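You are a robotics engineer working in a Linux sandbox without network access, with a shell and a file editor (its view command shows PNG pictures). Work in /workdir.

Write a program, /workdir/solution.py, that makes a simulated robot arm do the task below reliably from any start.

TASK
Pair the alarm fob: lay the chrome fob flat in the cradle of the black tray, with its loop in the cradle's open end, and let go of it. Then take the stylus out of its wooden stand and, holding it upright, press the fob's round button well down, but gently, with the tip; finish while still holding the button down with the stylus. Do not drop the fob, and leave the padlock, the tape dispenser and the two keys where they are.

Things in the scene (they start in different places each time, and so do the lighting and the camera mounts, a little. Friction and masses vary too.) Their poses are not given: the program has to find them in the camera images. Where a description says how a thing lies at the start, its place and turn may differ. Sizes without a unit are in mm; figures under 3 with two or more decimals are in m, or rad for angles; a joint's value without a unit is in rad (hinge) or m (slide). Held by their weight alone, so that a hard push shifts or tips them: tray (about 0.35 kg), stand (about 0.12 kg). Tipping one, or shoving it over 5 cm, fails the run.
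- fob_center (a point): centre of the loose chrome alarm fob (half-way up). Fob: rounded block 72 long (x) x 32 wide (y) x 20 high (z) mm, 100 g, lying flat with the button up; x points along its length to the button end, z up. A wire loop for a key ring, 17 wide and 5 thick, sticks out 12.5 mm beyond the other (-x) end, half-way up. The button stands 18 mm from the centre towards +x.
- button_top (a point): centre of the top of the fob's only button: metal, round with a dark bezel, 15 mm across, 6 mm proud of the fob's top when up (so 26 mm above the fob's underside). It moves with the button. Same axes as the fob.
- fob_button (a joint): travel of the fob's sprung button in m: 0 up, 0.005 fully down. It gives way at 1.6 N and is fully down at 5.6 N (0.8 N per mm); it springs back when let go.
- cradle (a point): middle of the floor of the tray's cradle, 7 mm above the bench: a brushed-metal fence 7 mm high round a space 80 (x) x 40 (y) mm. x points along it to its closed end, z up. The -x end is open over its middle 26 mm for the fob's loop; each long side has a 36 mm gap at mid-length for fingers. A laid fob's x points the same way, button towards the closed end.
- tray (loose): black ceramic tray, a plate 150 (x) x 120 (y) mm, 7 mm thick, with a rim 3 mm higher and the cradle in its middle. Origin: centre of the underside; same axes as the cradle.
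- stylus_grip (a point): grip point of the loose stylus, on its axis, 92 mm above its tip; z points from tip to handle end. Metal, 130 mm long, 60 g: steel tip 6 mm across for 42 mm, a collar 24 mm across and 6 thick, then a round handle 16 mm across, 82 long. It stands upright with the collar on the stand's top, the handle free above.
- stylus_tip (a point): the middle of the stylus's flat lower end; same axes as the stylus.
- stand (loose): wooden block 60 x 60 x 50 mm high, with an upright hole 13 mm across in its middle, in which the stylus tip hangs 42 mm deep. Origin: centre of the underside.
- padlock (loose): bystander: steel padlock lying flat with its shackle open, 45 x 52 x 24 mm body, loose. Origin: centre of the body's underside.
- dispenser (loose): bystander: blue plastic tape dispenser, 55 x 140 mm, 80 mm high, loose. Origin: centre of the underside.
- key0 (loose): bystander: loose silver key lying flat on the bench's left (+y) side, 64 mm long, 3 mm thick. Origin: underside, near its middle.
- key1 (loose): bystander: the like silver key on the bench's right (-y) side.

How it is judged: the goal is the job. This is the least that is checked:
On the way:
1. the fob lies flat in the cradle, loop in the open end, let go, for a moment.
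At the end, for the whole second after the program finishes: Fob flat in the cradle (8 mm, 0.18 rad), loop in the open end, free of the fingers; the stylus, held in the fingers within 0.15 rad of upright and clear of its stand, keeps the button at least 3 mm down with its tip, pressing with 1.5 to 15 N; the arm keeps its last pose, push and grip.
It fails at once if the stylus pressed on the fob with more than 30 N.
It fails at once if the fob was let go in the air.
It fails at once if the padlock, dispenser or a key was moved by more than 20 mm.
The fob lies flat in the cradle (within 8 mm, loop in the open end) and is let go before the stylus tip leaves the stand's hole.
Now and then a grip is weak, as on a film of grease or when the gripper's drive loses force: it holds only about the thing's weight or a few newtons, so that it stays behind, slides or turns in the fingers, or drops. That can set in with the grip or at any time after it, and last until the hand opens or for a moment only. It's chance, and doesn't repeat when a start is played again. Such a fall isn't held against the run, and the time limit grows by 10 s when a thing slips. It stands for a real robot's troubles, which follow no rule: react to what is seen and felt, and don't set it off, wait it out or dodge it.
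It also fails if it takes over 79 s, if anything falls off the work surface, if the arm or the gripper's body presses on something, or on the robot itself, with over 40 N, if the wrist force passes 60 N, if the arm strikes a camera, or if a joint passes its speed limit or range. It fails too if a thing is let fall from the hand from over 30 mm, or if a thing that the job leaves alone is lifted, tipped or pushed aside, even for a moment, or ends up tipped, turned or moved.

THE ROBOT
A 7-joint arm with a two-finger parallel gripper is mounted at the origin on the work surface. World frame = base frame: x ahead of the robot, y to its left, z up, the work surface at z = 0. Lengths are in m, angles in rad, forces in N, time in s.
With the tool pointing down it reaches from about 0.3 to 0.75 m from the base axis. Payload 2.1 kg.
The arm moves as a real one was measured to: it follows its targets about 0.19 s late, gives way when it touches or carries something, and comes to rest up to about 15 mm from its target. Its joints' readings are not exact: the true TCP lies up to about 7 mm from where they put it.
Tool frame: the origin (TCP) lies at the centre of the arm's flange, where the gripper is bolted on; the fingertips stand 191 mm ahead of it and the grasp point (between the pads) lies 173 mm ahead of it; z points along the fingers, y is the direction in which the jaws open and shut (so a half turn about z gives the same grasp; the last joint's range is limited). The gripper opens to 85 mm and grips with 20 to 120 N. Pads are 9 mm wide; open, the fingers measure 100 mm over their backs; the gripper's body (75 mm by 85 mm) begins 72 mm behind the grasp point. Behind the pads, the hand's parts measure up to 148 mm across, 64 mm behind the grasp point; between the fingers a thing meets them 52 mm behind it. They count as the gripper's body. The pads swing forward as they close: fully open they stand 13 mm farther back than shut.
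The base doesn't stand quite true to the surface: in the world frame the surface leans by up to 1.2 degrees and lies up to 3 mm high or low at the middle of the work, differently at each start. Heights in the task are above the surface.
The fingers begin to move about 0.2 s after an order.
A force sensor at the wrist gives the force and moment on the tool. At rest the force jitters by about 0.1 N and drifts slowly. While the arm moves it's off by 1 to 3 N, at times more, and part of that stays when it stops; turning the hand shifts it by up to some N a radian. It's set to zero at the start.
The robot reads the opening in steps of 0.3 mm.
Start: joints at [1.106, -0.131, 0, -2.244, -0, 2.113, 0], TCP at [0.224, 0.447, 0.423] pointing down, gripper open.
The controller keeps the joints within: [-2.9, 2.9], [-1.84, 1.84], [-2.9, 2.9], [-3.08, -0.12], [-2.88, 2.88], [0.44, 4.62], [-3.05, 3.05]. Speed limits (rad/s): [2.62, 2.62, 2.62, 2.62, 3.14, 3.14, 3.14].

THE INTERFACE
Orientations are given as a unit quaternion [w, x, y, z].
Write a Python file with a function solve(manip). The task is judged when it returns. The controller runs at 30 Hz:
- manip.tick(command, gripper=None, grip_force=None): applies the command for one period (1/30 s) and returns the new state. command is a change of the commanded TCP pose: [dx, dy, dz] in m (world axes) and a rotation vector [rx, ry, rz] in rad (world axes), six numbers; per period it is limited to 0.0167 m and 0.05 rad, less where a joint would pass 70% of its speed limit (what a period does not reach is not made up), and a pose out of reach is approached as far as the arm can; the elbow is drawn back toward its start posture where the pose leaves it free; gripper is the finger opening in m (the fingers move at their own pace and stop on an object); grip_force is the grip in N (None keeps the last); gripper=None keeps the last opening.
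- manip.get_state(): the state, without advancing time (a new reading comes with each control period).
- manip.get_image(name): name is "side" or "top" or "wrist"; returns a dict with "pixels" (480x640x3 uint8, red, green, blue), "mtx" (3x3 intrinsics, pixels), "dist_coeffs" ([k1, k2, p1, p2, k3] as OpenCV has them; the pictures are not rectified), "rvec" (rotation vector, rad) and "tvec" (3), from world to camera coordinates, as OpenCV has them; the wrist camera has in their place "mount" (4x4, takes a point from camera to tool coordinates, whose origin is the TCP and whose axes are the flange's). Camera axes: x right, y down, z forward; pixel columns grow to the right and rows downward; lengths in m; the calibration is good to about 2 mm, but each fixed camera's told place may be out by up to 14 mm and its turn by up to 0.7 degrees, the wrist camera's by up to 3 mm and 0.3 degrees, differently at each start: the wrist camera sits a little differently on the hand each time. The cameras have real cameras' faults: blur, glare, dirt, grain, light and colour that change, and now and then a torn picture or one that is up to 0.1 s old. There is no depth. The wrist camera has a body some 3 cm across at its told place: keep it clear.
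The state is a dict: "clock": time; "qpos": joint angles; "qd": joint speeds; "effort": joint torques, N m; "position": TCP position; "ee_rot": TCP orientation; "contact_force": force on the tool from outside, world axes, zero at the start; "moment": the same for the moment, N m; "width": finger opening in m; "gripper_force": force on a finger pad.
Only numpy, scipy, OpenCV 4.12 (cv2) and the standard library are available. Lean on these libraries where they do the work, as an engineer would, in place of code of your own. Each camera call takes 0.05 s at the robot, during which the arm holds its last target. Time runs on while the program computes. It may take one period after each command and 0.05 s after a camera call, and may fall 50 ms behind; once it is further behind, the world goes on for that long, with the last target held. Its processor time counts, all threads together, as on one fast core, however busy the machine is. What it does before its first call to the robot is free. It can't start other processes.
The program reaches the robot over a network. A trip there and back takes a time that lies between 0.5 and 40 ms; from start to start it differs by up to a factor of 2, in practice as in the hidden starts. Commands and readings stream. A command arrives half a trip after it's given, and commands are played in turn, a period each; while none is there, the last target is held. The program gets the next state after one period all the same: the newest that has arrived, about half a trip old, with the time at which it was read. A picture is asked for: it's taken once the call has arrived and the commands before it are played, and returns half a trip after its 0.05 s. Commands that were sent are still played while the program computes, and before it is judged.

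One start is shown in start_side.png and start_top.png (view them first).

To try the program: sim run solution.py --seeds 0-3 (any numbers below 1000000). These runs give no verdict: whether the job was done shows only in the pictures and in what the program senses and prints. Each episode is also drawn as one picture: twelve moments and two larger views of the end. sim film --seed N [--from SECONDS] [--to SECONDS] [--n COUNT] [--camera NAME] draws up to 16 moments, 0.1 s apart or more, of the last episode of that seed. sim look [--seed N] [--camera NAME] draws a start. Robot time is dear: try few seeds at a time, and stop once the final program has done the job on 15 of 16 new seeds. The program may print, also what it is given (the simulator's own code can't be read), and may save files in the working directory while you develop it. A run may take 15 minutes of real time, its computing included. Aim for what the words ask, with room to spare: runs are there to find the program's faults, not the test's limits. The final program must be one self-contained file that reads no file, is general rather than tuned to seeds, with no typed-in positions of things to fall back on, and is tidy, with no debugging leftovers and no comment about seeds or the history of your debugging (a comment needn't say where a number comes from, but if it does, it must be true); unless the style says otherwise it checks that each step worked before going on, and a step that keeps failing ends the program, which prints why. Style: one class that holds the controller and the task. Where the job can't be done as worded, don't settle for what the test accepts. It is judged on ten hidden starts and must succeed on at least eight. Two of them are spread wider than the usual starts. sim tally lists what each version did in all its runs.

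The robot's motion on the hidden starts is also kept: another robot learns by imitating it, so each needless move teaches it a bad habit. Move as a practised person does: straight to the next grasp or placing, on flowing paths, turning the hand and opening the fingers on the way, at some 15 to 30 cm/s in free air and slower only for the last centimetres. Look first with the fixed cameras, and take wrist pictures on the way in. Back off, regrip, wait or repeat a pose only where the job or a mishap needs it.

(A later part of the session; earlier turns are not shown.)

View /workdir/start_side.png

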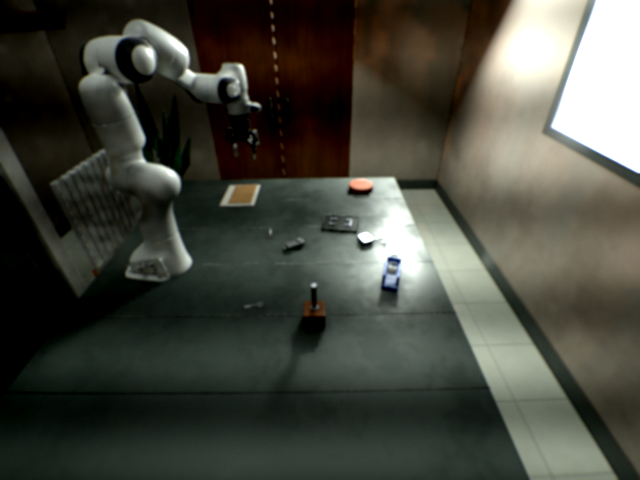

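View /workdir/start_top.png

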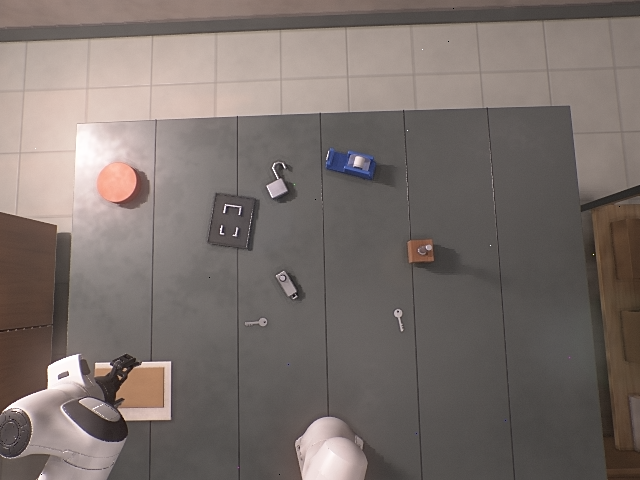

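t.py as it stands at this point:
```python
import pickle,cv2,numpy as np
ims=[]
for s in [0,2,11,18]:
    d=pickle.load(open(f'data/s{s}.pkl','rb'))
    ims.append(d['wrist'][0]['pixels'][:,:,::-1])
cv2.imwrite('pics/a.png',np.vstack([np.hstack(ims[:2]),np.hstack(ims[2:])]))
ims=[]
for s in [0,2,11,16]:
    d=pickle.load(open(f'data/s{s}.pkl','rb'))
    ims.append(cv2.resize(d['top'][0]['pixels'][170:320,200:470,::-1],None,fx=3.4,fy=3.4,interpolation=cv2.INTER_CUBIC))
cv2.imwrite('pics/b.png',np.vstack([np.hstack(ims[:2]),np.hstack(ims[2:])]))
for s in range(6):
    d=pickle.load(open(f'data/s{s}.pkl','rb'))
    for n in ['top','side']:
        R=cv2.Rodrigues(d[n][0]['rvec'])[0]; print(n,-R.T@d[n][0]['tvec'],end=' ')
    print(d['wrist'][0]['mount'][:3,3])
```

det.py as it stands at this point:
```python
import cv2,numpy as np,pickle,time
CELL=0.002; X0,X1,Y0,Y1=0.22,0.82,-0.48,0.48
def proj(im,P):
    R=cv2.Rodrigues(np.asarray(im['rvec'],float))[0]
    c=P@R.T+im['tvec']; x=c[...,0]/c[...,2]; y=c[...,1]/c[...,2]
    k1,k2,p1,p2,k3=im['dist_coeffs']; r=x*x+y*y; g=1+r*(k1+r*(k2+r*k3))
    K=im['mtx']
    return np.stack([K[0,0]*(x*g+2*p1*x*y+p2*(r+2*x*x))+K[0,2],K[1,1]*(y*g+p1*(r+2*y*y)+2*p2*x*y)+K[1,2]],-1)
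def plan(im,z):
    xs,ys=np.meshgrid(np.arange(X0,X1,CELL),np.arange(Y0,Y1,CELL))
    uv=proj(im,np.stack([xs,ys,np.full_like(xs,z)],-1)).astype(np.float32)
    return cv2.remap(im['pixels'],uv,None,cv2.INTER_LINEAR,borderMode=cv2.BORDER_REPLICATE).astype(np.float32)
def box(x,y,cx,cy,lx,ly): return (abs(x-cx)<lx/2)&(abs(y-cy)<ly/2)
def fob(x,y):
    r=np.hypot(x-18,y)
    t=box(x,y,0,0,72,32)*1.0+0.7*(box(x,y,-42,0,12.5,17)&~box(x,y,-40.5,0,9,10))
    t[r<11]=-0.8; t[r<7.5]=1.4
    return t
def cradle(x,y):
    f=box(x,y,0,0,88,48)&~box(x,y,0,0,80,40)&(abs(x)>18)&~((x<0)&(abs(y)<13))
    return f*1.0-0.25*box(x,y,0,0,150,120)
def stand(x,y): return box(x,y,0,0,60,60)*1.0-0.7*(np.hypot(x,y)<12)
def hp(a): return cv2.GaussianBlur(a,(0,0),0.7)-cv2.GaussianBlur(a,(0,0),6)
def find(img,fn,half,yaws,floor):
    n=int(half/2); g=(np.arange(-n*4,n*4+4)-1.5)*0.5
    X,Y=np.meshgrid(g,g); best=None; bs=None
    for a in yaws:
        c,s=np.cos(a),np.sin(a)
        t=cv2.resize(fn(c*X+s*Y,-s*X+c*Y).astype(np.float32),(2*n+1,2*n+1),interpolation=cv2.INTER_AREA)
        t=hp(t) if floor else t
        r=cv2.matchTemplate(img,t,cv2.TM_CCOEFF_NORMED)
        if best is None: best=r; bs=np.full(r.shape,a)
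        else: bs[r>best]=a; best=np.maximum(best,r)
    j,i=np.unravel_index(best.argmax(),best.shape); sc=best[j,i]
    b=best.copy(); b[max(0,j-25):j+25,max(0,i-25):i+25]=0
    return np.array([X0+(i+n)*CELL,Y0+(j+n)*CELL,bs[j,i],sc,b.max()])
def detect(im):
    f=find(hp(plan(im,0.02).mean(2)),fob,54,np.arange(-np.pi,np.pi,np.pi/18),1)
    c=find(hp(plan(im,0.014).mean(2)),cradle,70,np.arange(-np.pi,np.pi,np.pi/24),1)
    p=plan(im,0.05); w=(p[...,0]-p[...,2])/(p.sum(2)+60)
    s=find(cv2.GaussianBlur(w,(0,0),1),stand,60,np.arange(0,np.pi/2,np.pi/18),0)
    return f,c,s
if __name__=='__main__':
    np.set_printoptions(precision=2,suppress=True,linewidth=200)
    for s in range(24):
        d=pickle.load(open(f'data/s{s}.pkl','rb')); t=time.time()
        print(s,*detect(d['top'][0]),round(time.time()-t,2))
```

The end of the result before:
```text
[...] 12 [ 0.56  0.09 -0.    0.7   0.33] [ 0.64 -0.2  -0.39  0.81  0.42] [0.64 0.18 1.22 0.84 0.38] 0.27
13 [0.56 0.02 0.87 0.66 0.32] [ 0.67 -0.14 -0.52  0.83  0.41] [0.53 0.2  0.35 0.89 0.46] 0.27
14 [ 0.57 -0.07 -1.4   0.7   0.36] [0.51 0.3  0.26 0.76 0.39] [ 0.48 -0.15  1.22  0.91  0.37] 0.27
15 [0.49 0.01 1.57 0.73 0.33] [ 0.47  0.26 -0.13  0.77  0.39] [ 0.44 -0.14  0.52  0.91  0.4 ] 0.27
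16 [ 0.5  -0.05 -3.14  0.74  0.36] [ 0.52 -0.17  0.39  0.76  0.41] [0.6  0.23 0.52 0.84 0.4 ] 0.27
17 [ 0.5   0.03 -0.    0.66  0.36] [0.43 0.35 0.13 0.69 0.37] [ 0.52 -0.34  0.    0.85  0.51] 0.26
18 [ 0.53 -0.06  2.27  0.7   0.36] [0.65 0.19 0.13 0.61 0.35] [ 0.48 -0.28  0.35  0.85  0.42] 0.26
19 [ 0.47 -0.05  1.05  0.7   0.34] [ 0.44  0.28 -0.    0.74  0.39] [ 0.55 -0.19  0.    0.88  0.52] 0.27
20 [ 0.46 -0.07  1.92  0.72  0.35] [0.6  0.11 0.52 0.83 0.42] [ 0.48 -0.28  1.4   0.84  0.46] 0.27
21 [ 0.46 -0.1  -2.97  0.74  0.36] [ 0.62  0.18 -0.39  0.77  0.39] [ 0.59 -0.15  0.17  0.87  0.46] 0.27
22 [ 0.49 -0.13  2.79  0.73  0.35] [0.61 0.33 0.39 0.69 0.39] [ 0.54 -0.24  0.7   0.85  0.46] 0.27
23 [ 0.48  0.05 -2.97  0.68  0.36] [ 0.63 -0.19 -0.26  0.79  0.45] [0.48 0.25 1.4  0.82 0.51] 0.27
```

```bash
cd /workdir; cat > exp.py <<'E'
import pickle,time,numpy as np
from scipy.spatial.transform import Rotation as Rot
exec(open('/workdir/det.py').read().split("if __name__")[0])
def Rq(q): return Rot.from_quat(np.roll(q,-1))
def down(y): return Rot.from_euler('z',y)*Rot.from_euler('x',np.pi)
def solve(m):
    s=m.get_state(); top=m.get_image('top'); f,c,st=detect(top)
    log=[]; pics=[]
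    cur=dict(p=np.array(s['position']),R=Rq(s['ee_rot']),y=1.106)
    def step(p,R,g=None):
        s=m.tick(np.r_[p-cur['p'],(R*cur['R'].inv()).as_rotvec()],g); cur['p']=p; cur['R']=R
        log.append(dict(s,cp=p,cR=R.as_quat())); return s
    def go(p,y,T,g=None,wait=20):
        p0,y0=cur['p'],cur['y']; p=np.array(p)+[0,0,.173]; n=int(T*30)
        for i in range(1,n+1):
            u=i/n; u=u*u*(3-2*u); step(p0+(p-p0)*u,down(y0+(y-y0)*u),g)
        cur['y']=y
        for i in range(wait): step(p,down(y))
    def snap(tag):
        s0=m.get_state(); im=m.get_image('wrist'); pics.append((tag,im,s0,m.get_state()))
    y=(f[2]+np.pi/2)%np.pi-np.pi/2
    snap('start')
    go([f[0],f[1],.2],y,2.5,0.06); snap('fob')
    for z in (.12,.07): go([f[0],f[1],z],y,.8); snap('fob')
    go([f[0],f[1],.12],y,.6,wait=0)
    go([c[0],c[1],.15],c[2],1.8); snap('tray')
    go([c[0],c[1],.08],c[2],.8); snap('tray')
    go([c[0],c[1],.24],c[2],1,wait=0)
    go([st[0],st[1],.24],c[2],2.5); snap('stand')
    go([st[0],st[1],.18],c[2],.8); snap('stand')
    pickle.dump(dict(log=log,pics=pics,det=(f,c,st),top=top),open('/workdir/data/cap_x.pkl','wb'))
E
for s in 0 2 11 18; do sim run exp.py --seeds $s; mv data/cap_x.pkl data/e$s.pkl; done
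cat > t.py <<'E'
import pickle,cv2,numpy as np
for k,idx in enumerate([(2,3),(5,6,7)]):
  rows=[]
  for s in [0,2,11,18]:
    d=pickle.load(open(f'data/e{s}.pkl','rb'))
    rows.append(np.hstack([d['pics'][i][1]['pixels'][:400,:,::-1] for i in idx]))
  cv2.imwrite(f'pics/{"ab"[k]}.png',np.vstack(rows))
E
python3 t.py; python3 -c "import matplotlib"; ls pics
```

View /workdir/pics/a.png

View /workdir/pics/b.png

```text
seed 0: ran (18.37 s, 0.23 s of it while the program computed)
  peaks (forces smoothed over 0.04 s; joint_speed as a share of its limit): {'wrist_N': 1.22, 'joint_speed': 0.35}
seed 0 drawn, picture: /workdir/pics/film_27_0.png
1 run
seed 2: ran (18.38 s, 0.23 s of it while the program computed)
  peaks (forces smoothed over 0.04 s; joint_speed as a share of its limit): {'wrist_N': 1.25, 'joint_speed': 0.28}
seed 2 drawn, picture: /workdir/pics/film_28_2.png
1 run
seed 11: ran (18.33 s, 0.24 s of it while the program computed)
  peaks (forces smoothed over 0.04 s; joint_speed as a share of its limit): {'wrist_N': 1.25, 'joint_speed': 0.31}
seed 11 drawn, picture: /workdir/pics/film_29_11.png
1 run
seed 18: ran (18.37 s, 0.23 s of it while the program computed)
  peaks (forces smoothed over 0.04 s; joint_speed as a share of its limit): {'wrist_N': 1.24, 'joint_speed': 0.22}
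seed 18 drawn, picture: /workdir/pics/film_30_18.png
1 run
a.png
b.png
film_27_0.png
film_28_2.png
film_29_11.png
film_30_18.png
look_1.png
m0.png
m1.png
Traceback (most recent call last):
  File "<string>", line 1, in <module>
    import matplotlib
ModuleNotFoundError: No module named 'matplotlib'
```

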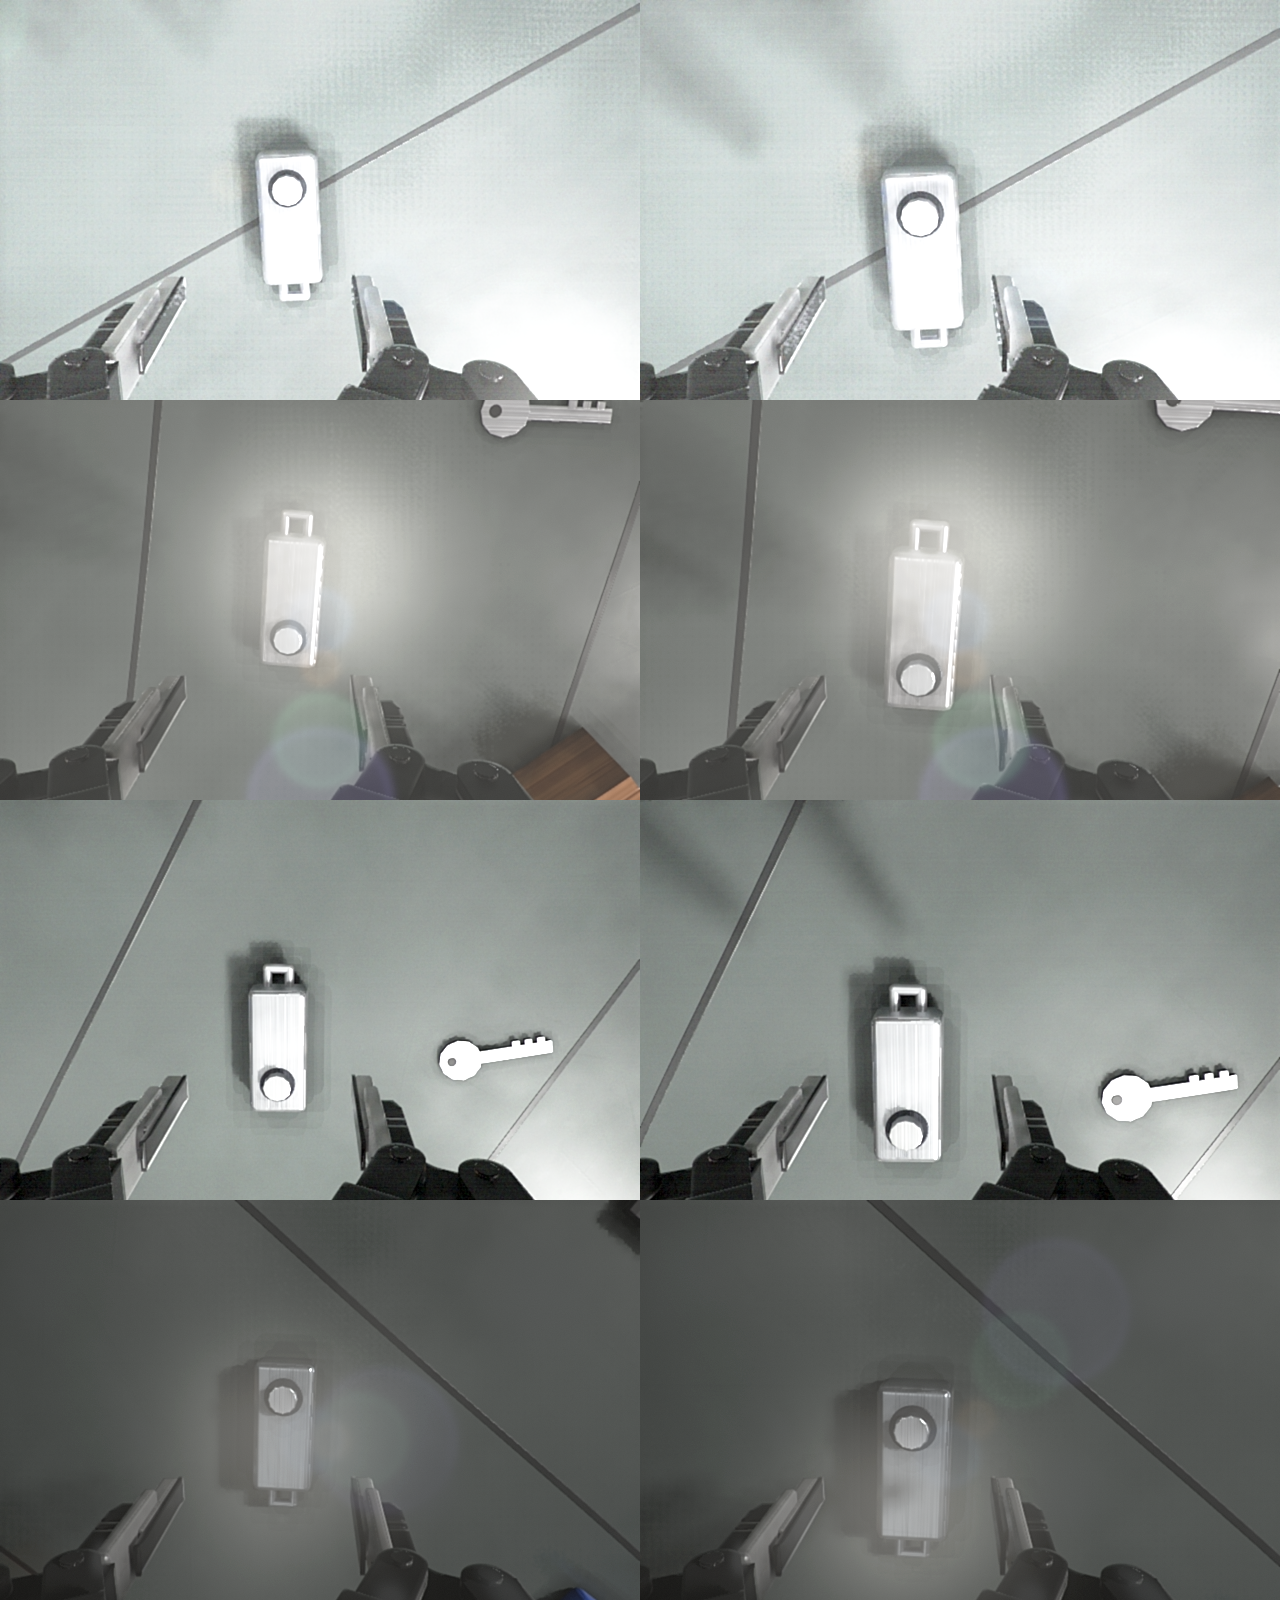

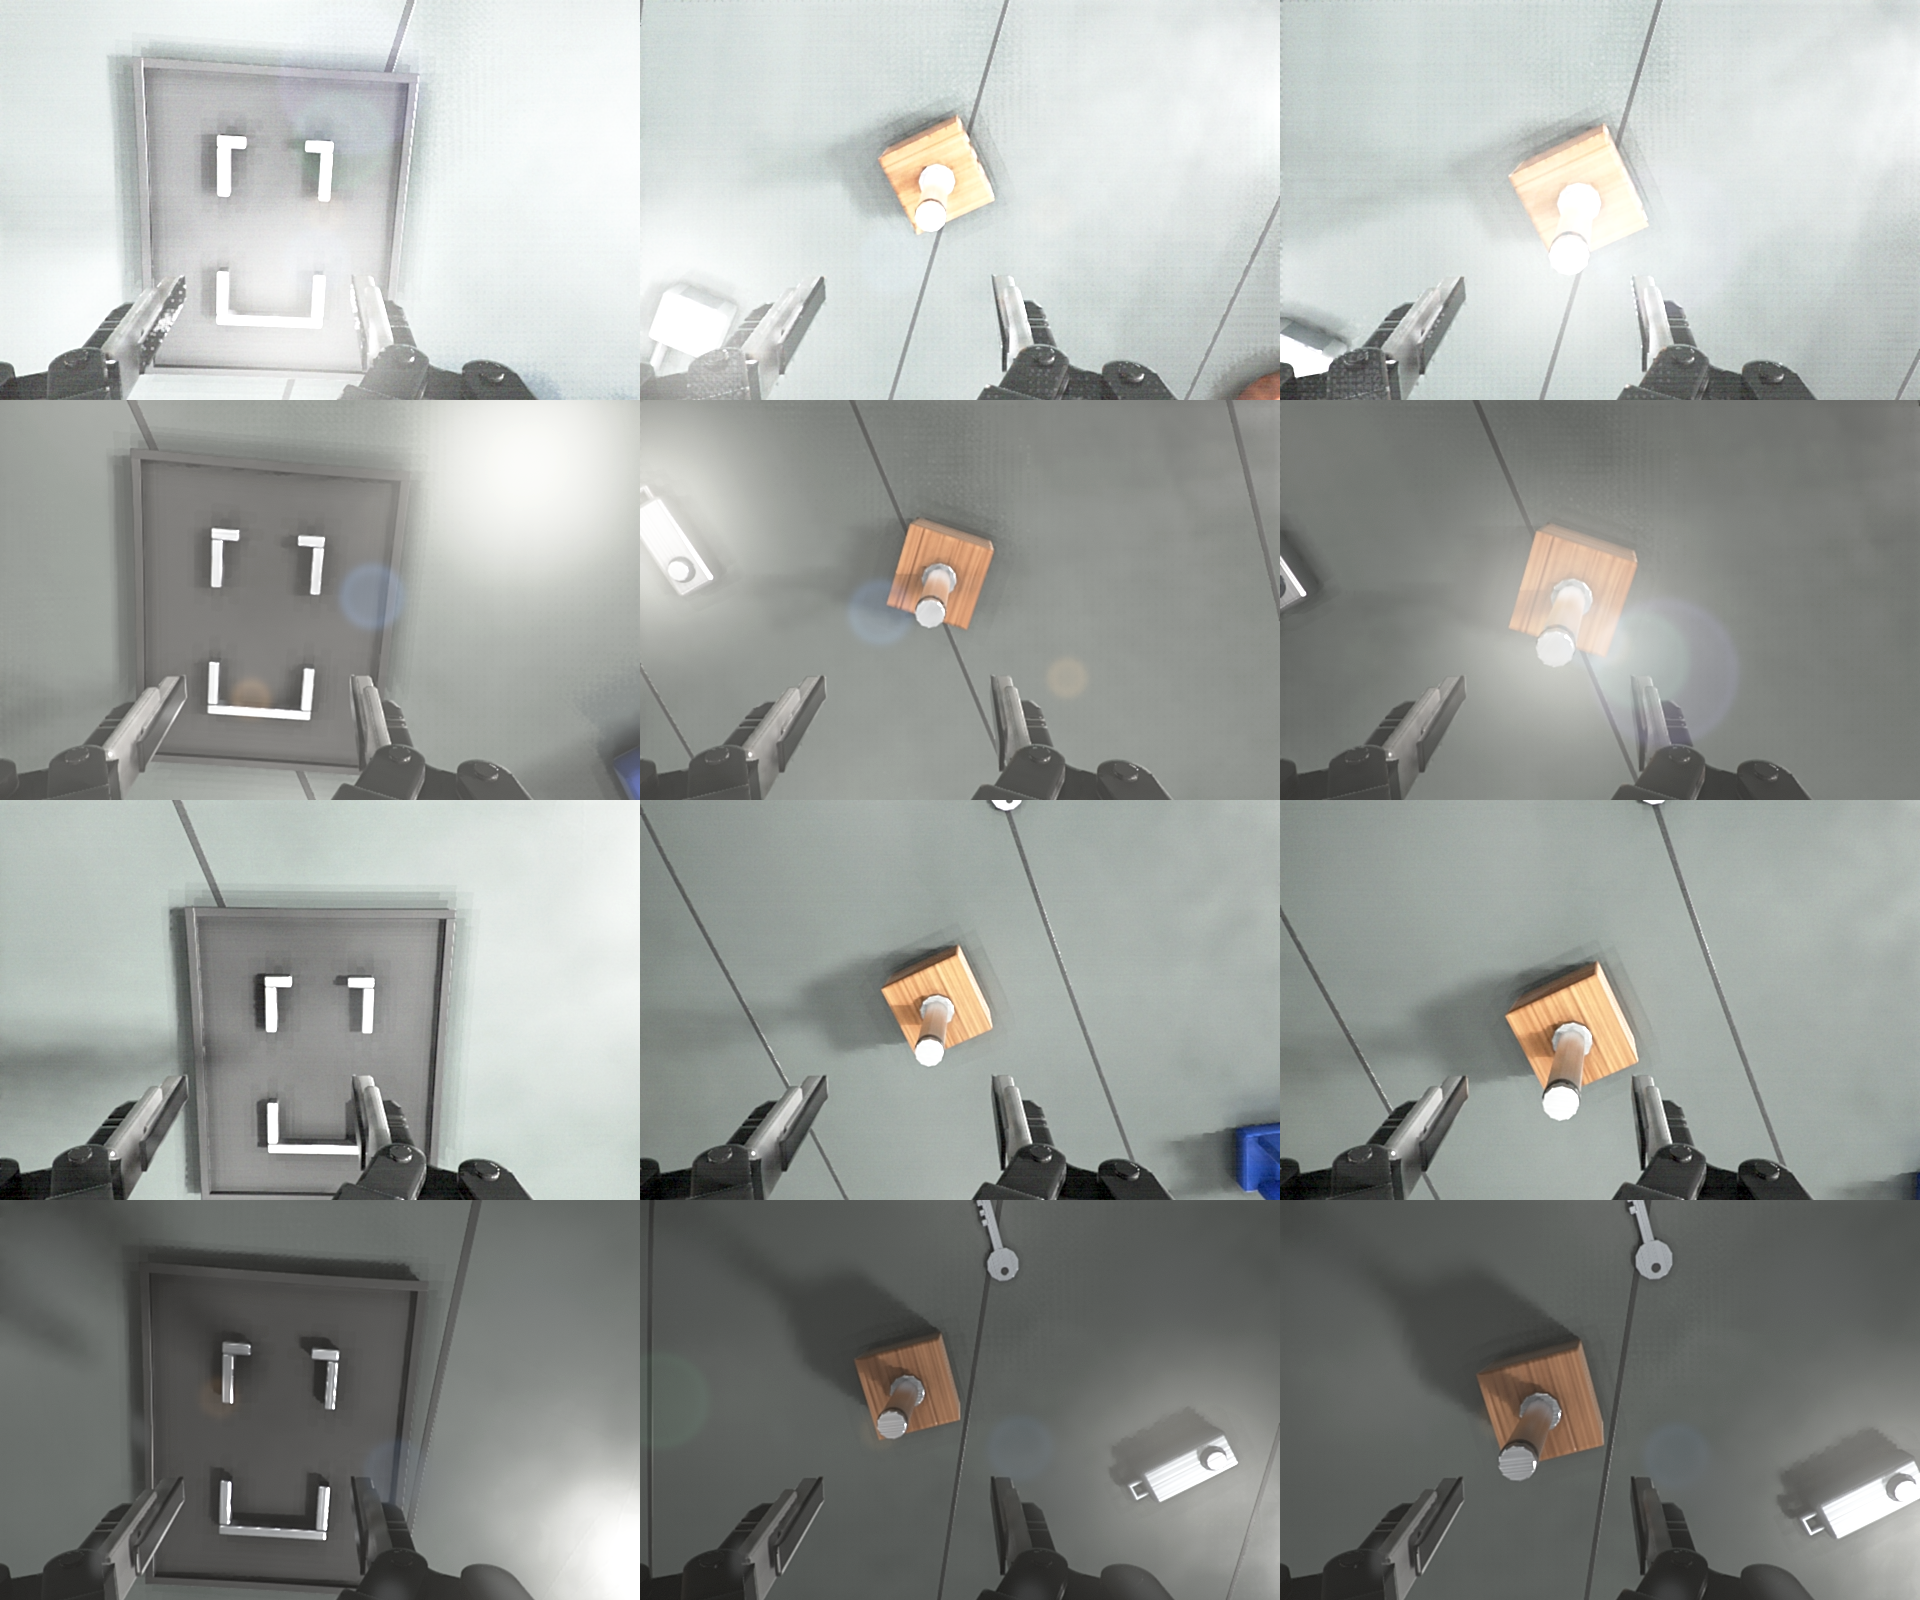

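```bash
cd /workdir; cat > plot.py <<'E'
import cv2,numpy as np
def plot(t,panels,fn,W=1700,H=220):
    out=[]
    for name,Y in panels:
        Y=np.asarray(Y,float).reshape(len(t),-1); im=np.full((H,W,3),255,np.uint8)
        lo,hi=np.nanmin(Y),np.nanmax(Y); hi+=1e-9
        X=lambda x:50+(x-t[0])/(t[-1]-t[0])*(W-60); V=lambda y:H-15-(y-lo)/(hi-lo)*(H-30)
        st=10**np.floor(np.log10((hi-lo)/2)); st*= 2 if (hi-lo)/st>10 else 1
        for y in np.arange(np.ceil(lo/st)*st,hi,st):
            cv2.line(im,(50,int(V(y))),(W,int(V(y))),(215,)*3); cv2.putText(im,'%.4g'%round(y,6),(2,int(V(y))+4),0,.4,(0,0,0))
        for x in np.arange(np.ceil(t[0]),t[-1]):
            cv2.line(im,(int(X(x)),0),(int(X(x)),H),(215,)*3); cv2.putText(im,'%d'%x,(int(X(x)),H-2),0,.4,(0,0,0))
        for k in range(Y.shape[1]):
            cv2.polylines(im,[np.c_[X(np.array(t)),V(Y[:,k])].astype(np.int32)],False,[(0,0,220),(0,150,0),(220,0,0),(0,0,0),(200,0,200),(0,180,220),(180,180,0)][k],1,cv2.LINE_AA)
        cv2.putText(im,name,(60,14),0,.55,(0,0,0)); out.append(im)
    cv2.imwrite(fn,np.vstack(out))
E
cat > t.py <<'E'
import pickle,numpy as np
from plot import plot
from scipy.spatial.transform import Rotation as Rot
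P=[]
for s in [0,11]:
    L=pickle.load(open(f'data/e{s}.pkl','rb'))['log']; g=lambda k:np.array([l[k] for l in L])
    t=g('clock'); R=Rot.from_quat(np.roll(g('ee_rot'),-1,1)); cR=Rot.from_quat(g('cR'))
    gp=g('position')+R.apply([0,0,.173]); cg=g('cp')+cR.apply([0,0,.173])
    k=np.maximum(np.arange(len(t))-6,0)
    if s==0: P+=[('pos',gp)]
    P+=[('grasp err vs cmd 6 ticks ago mm',(gp-cg[k])*1e3),('rot err mrad',(R*cR[k].inv()).as_rotvec()*1e3),('F',g('contact_force'))]
    print(np.round(np.diff(t)[np.diff(t)>.04],3), g('qpos')[-1])
plot(t,P,'pics/a.png')
E
python3 t.py
```

View /workdir/pics/a.png

```text
[0.1   0.092 0.1   0.1   0.1   0.092] [ 0.29406633  0.41809188  0.07616802 -1.69693765 -0.03671613  2.10117476
  0.11414786]
[0.092 0.092 0.092 0.092 0.092 0.092] [-0.46941477  0.20490528 -0.15737273 -2.01421447  0.02329568  2.2027986
 -0.24303068]
```

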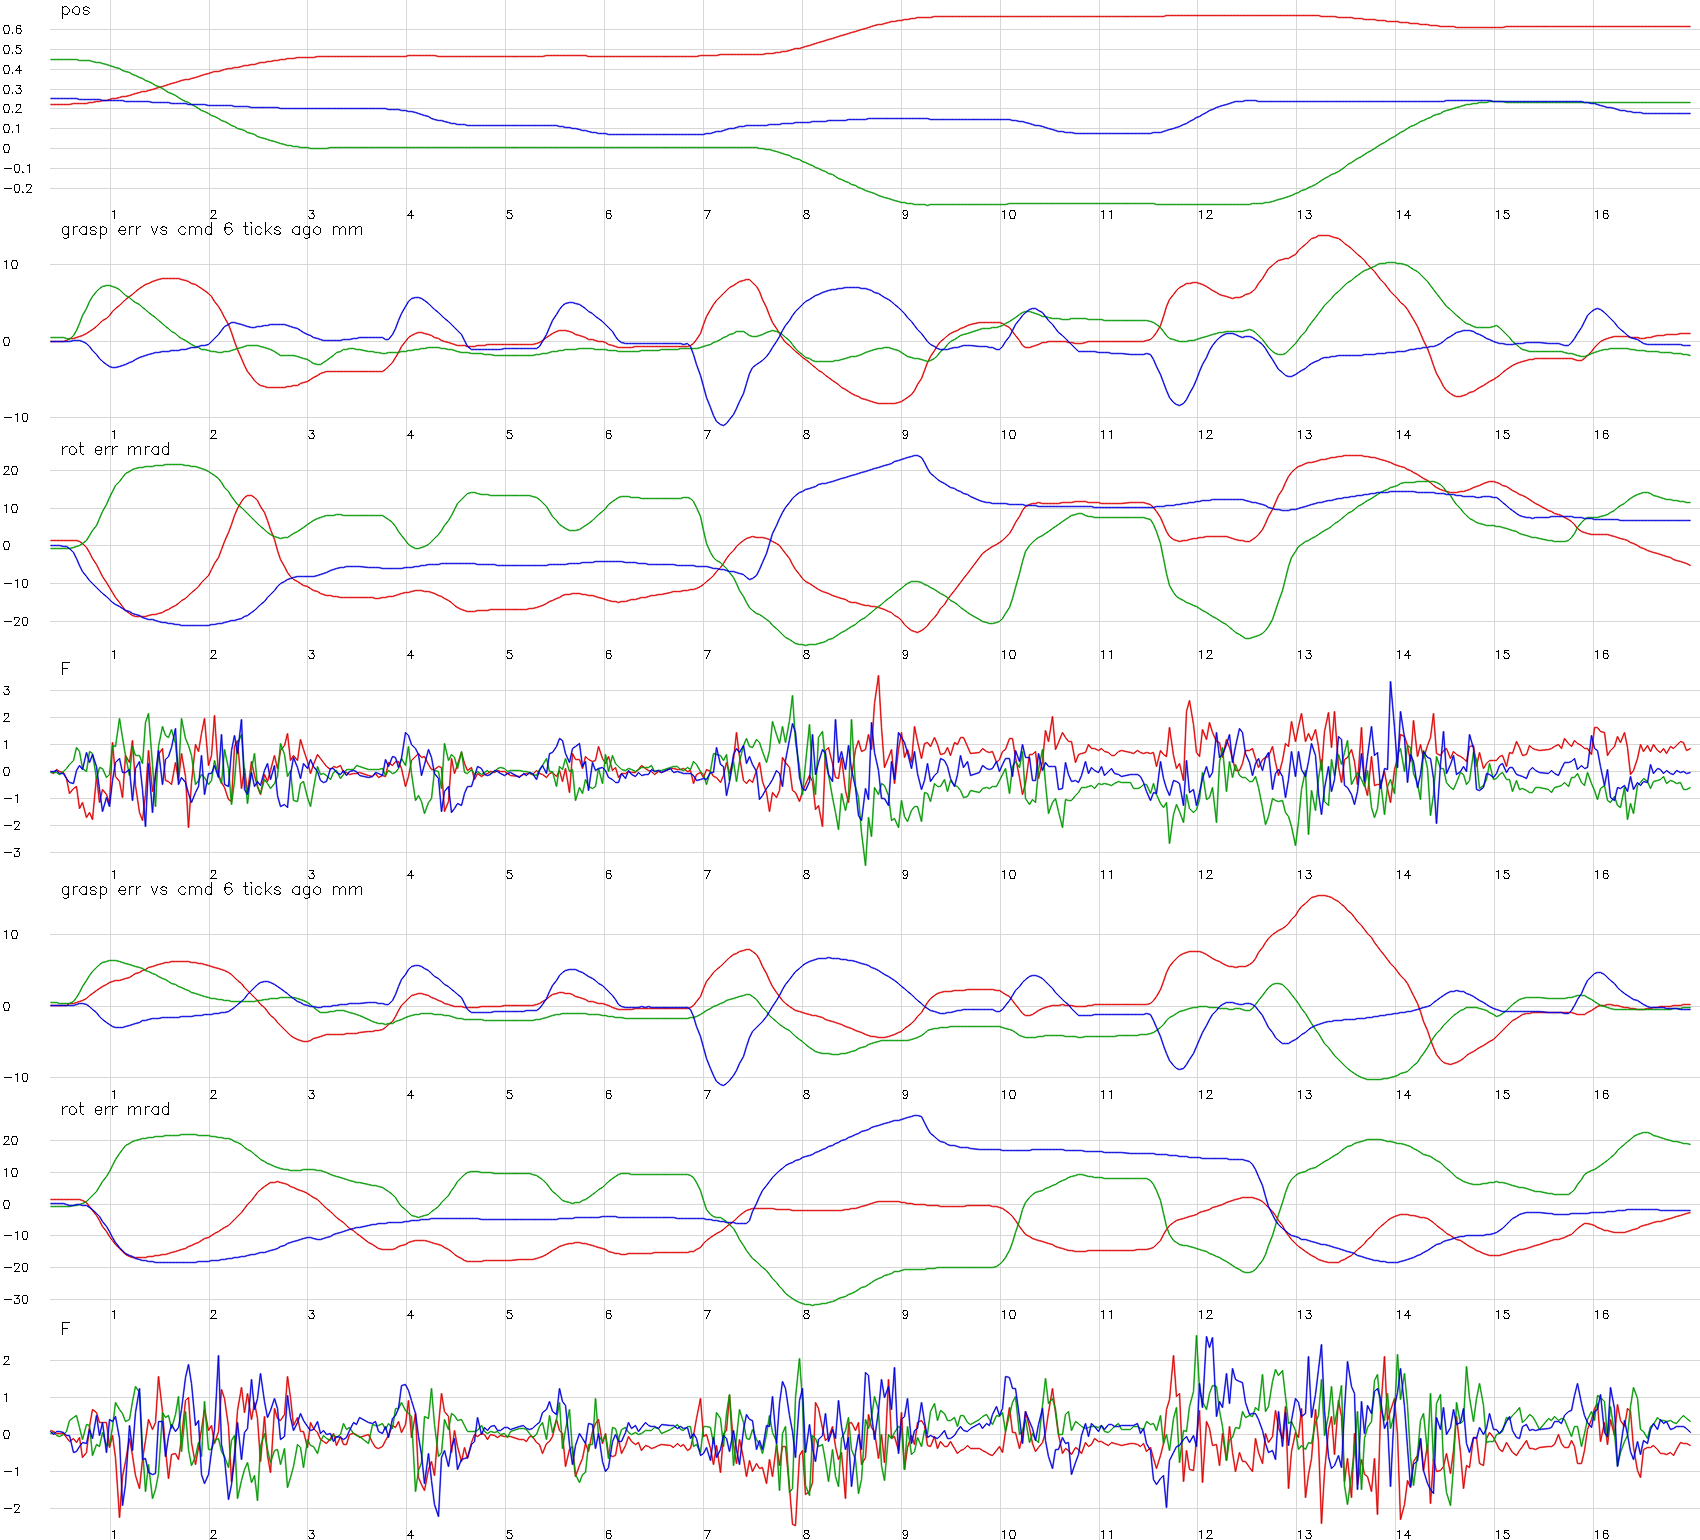

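```bash
cd /workdir; cat > t.py <<'E'
import pickle,cv2,numpy as np
rows=[]
for i,(x0,y0,w,h) in [(3,(215,110,130,260)),(7,(210,110,160,200))]:
  r=[]
  for s in [0,2,11,18]:
    d=pickle.load(open(f'data/e{s}.pkl','rb'))
    r.append(cv2.resize(d['pics'][i][1]['pixels'][y0:y0+h,x0:x0+w,::-1],(480,int(480*h/w)),interpolation=cv2.INTER_CUBIC))
  rows.append(np.hstack(r))
cv2.imwrite('pics/a.png',np.vstack(rows))
G=[]
for s in range(24):
    g=pickle.load(open(f'data/s{s}.pkl','rb'))['wrist'][1]['pixels'].mean(2).astype(np.float32)
    g=cv2.GaussianBlur(g,(0,0),1); m=np.hypot(cv2.Sobel(g,5,1,0),cv2.Sobel(g,5,0,1)); G.append(m/(cv2.blur(m,(21,21))+8))
for s in range(24):
    o=[]
    for x0,y0,w,h in [(85,275,70,80),(380,275,50,90)]:
        r=cv2.matchTemplate(G[s][y0-20:y0+h+20,x0-20:x0+w+20],G[11][y0:y0+h,x0:x0+w],cv2.TM_CCOEFF_NORMED)
        _,v,_,l=cv2.minMaxLoc(r); o+=[l[0]-20,l[1]-20,round(v,2)]
    print(s,o)
E
python3 t.py
```

View /workdir/pics/a.png

```text
0 [-3, 2, 0.59, 1, 0, 0.48]
1 [-12, 0, 0.85, -8, -2, 0.74]
2 [-3, 1, 0.82, 0, 6, 0.68]
3 [-7, -3, 0.75, 1, 5, 0.57]
4 [-3, -9, 0.75, 4, 12, 0.49]
5 [-2, -13, 0.82, 0, -13, 0.46]
6 [-5, -1, 0.67, 1, -3, 0.48]
7 [-9, -2, 0.68, -4, -1, 0.78]
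8 [-9, -2, 0.69, -5, -1, 0.82]
9 [-1, -4, 0.83, 2, -5, 0.5]
10 [-9, -2, 0.73, -9, -2, 0.88]
11 [0, 0, 1.0, 0, 0, 1.0]
12 [-8, -5, 0.79, -2, -5, 0.48]
13 [-1, -3, 0.84, 4, -3, 0.46]
14 [-3, 0, 0.84, -1, -1, 0.65]
15 [-15, -3, 0.73, -10, -4, 0.76]
16 [-7, 2, 0.81, -3, 1, 0.82]
17 [-10, -8, 0.71, -3, -8, 0.52]
18 [-4, 2, 0.78, -1, 2, 0.65]
19 [-10, -4, 0.86, -7, -4, 0.81]
20 [-6, -3, 0.66, -1, -3, 0.73]
21 [-6, -7, 0.81, -2, -7, 0.61]
22 [-3, -2, 0.78, -2, -4, 0.85]
23 [-6, 0, 0.83, 0, 0, 0.71]
```

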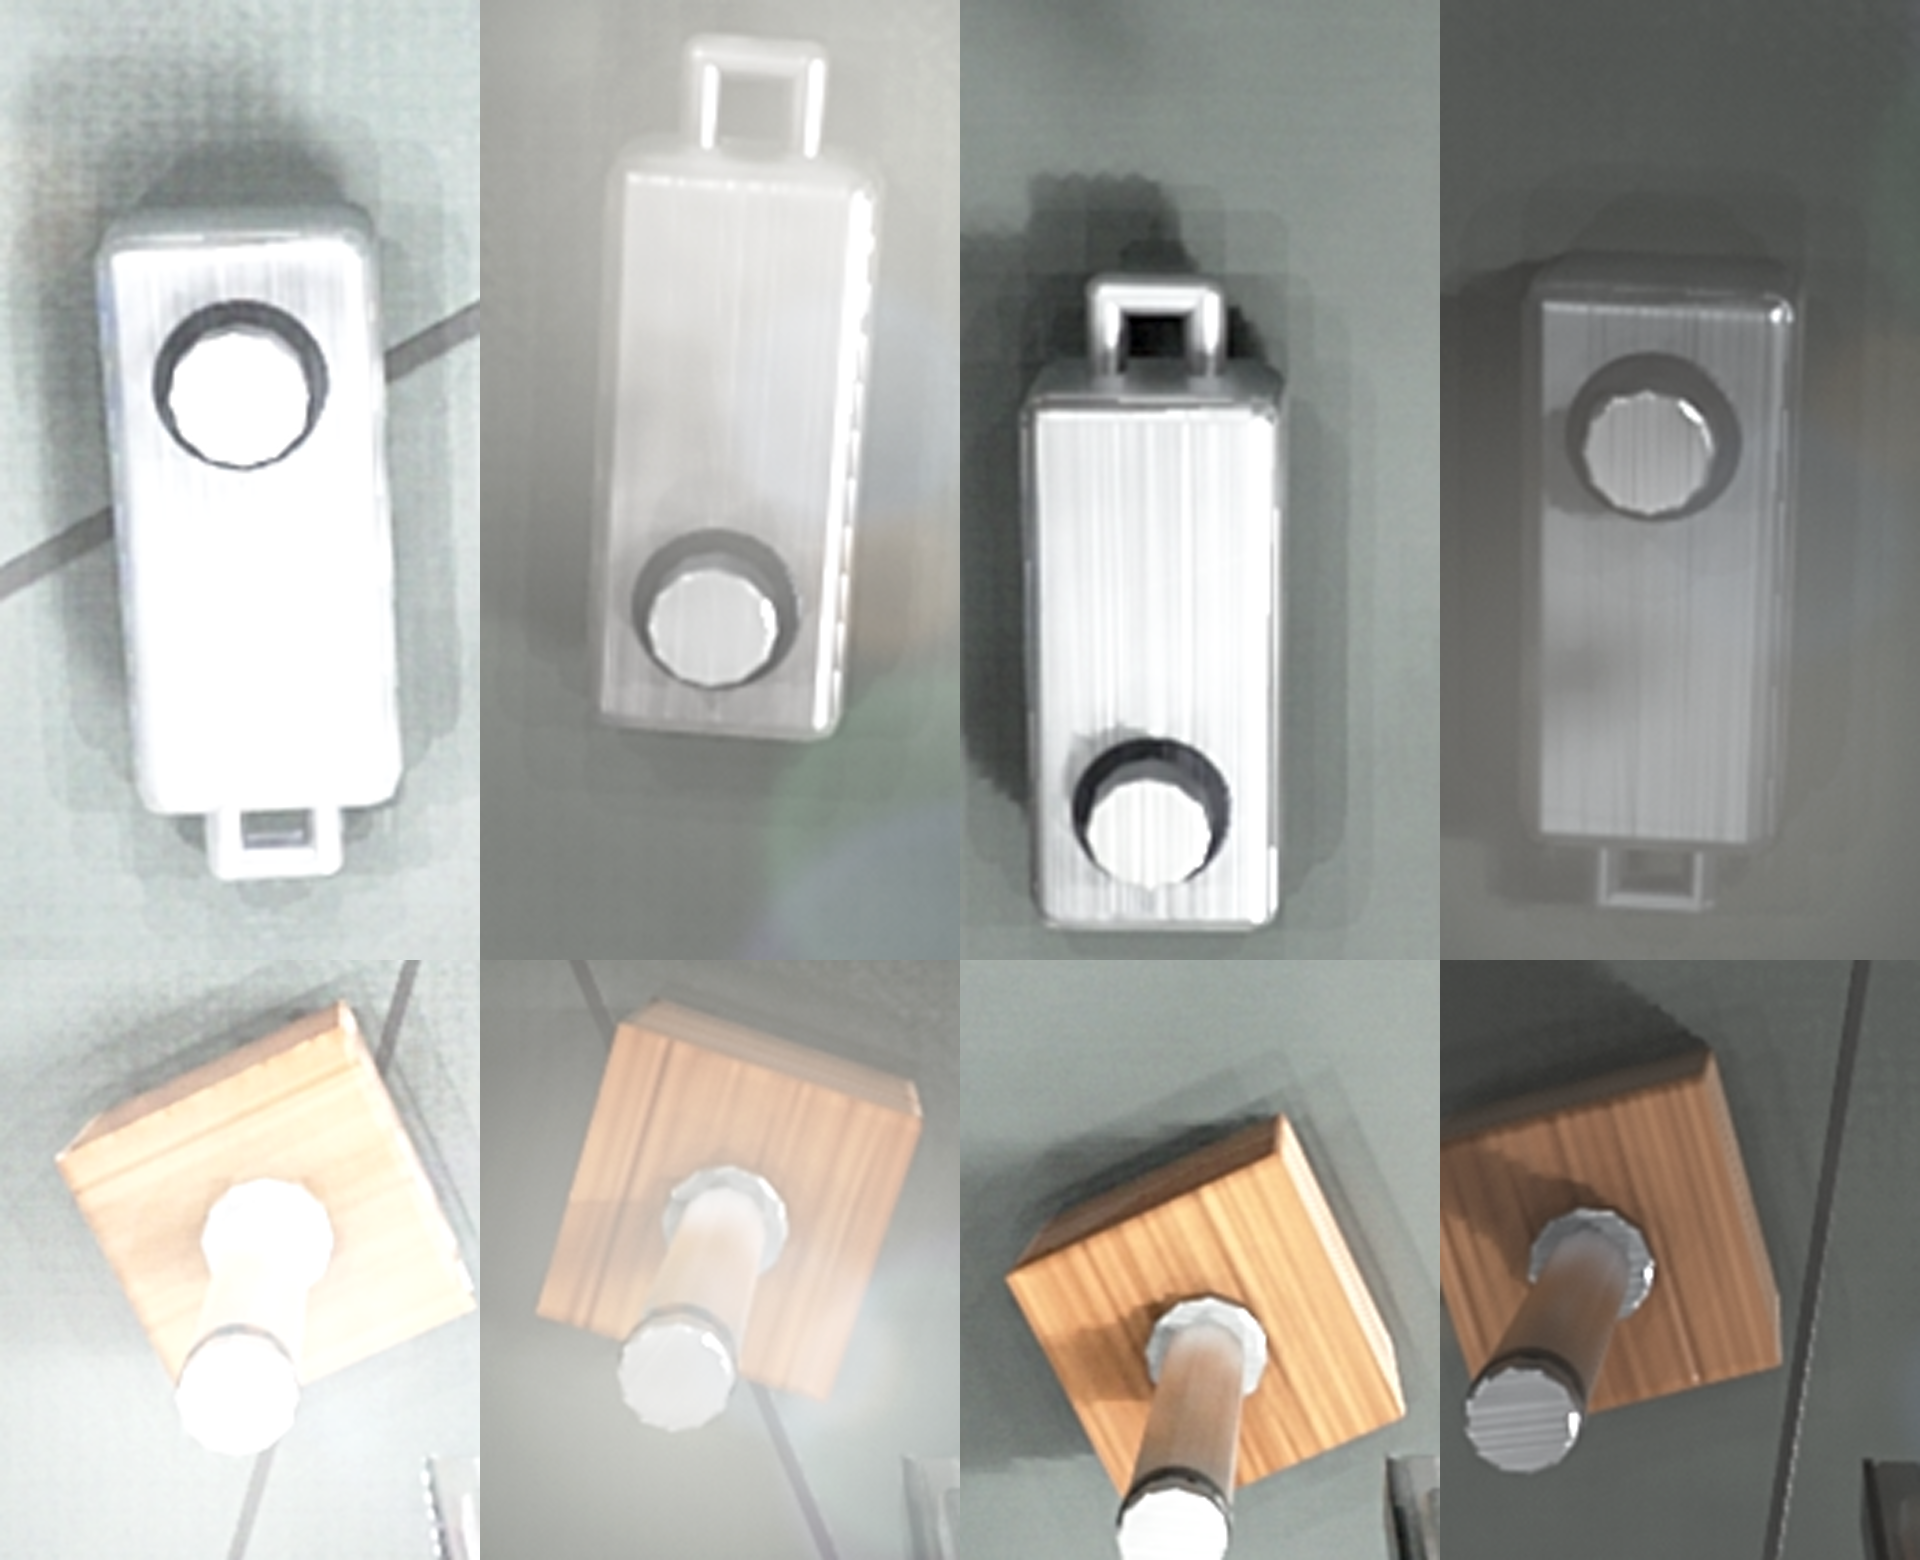

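```bash
cd /workdir; cat > t.py <<'E'
import pickle,cv2,numpy as np
D=[pickle.load(open(f'data/s{s}.pkl','rb'))['wrist'][1] for s in range(24)]
I=[d['pixels'].mean(2).astype(np.float32) for d in D]
G=[]
for g in I:
    g=cv2.GaussianBlur(g,(0,0),1); m=np.hypot(cv2.Sobel(g,5,1,0),cv2.Sobel(g,5,0,1)); G.append(m/(cv2.blur(m,(21,21))+8))
out=[]
M=np.linalg.inv(D[0]['mount'])
for (x0,y0,w,h),(cx,cy) in [((70,275,85,100),(20,265)),((385,275,85,120),(350,265))]:
    ref=G[11]
    for it in range(4):
        S=np.array([np.array(cv2.minMaxLoc(cv2.matchTemplate(g[y0-20:y0+h+20,x0-20:x0+w+20],ref[y0:y0+h,x0:x0+w],cv2.TM_CCOEFF_NORMED))[3])-20. for g in G]); S-=S.mean(0)
        W=lambda a,s:cv2.warpAffine(a,np.array([[1,0,-s[0]],[0,1,-s[1]]]),(640,480))
        ref=np.mean([W(g,s) for g,s in zip(G,S)],0)
    print(S.round().astype(int).tolist(),S.std(0))
    av=np.mean([W(g/g[250:420].mean()*120,s) for g,s in zip(I,S)],0)
    k=6; c=cv2.cvtColor(cv2.resize(av[cy:cy+150,cx:cx+150],None,fx=k,fy=k,interpolation=cv2.INTER_CUBIC).clip(0,255).astype(np.uint8),8)
    for v in range(0,150,10):
        cv2.putText(c,str(cx+v),(v*k,10),0,.35,(0,255,255)); cv2.putText(c,str(cy+v),(0,v*k+6),0,.35,(0,255,255))
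        for u in range(0,150,10): cv2.circle(c,(u*k+3,v*k+3),1,(0,255,255))
    P=np.array([[x,y,z] for x in(-.0045,.0045) for y in(-.0427,.0427) for z in(.178,.142)])
    uv=cv2.projectPoints(P,cv2.Rodrigues(M[:3,:3])[0],M[:3,3],D[0]['mtx'],D[0]['dist_coeffs'])[0][:,0]
    for p in uv: cv2.circle(c,tuple(((p-[cx,cy]+.5)*k).astype(int).tolist()),4,(0,0,255),-1)
    out.append(c)
print(np.c_[P,uv])
cv2.imwrite('pics/a.png',np.hstack(out))
E
python3 t.py
```

View /workdir/pics/a.png

```text
[[3, 5], [-6, 3], [3, 4], [-1, 0], [3, -6], [4, -11], [1, 2], [-3, 0], [-3, 1], [4, -1], [-4, 2], [6, 3], [-2, -3], [5, 0], [3, 3], [-10, -1], [-1, 4], [-4, -5], [1, 5], [-4, -1], [-1, 1], [0, -4], [3, 1], [-1, 3]] [3.81517438 3.75254543]
[[4, 4], [-7, 1], [1, 5], [1, -1], [-1, -8], [2, -11], [5, 2], [-3, -1], [-3, 2], [5, -1], [-8, 0], [2, 4], [1, -2], [6, 0], [3, 3], [-8, -1], [-1, 5], [0, -4], [3, 7], [-6, 0], [1, -1], [1, -4], [0, -1], [3, 5]] [3.95262747 4.0856711 ]
[[-4.50000000e-03 -4.27000000e-02  1.78000000e-01  3.88145871e+02
   2.79910499e+02]
 [-4.50000000e-03 -4.27000000e-02  1.42000000e-01  4.06366991e+02
   3.36898732e+02]
 [-4.50000000e-03  4.27000000e-02  1.78000000e-01  1.38897963e+02
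   2.80782537e+02]
 [-4.50000000e-03  4.27000000e-02  1.42000000e-01  9.16149865e+01
   3.38481746e+02]
 [ 4.50000000e-03 -4.27000000e-02  1.78000000e-01  3.87303458e+02
   3.03692825e+02]
 [ 4.50000000e-03 -4.27000000e-02  1.42000000e-01  4.05097618e+02
   3.66098530e+02]
 [ 4.50000000e-03  4.27000000e-02  1.78000000e-01  1.41229637e+02
   3.04749486e+02]
 [ 4.50000000e-03  4.27000000e-02  1.42000000e-01  9.54396375e+01
   3.67613924e+02]]
```

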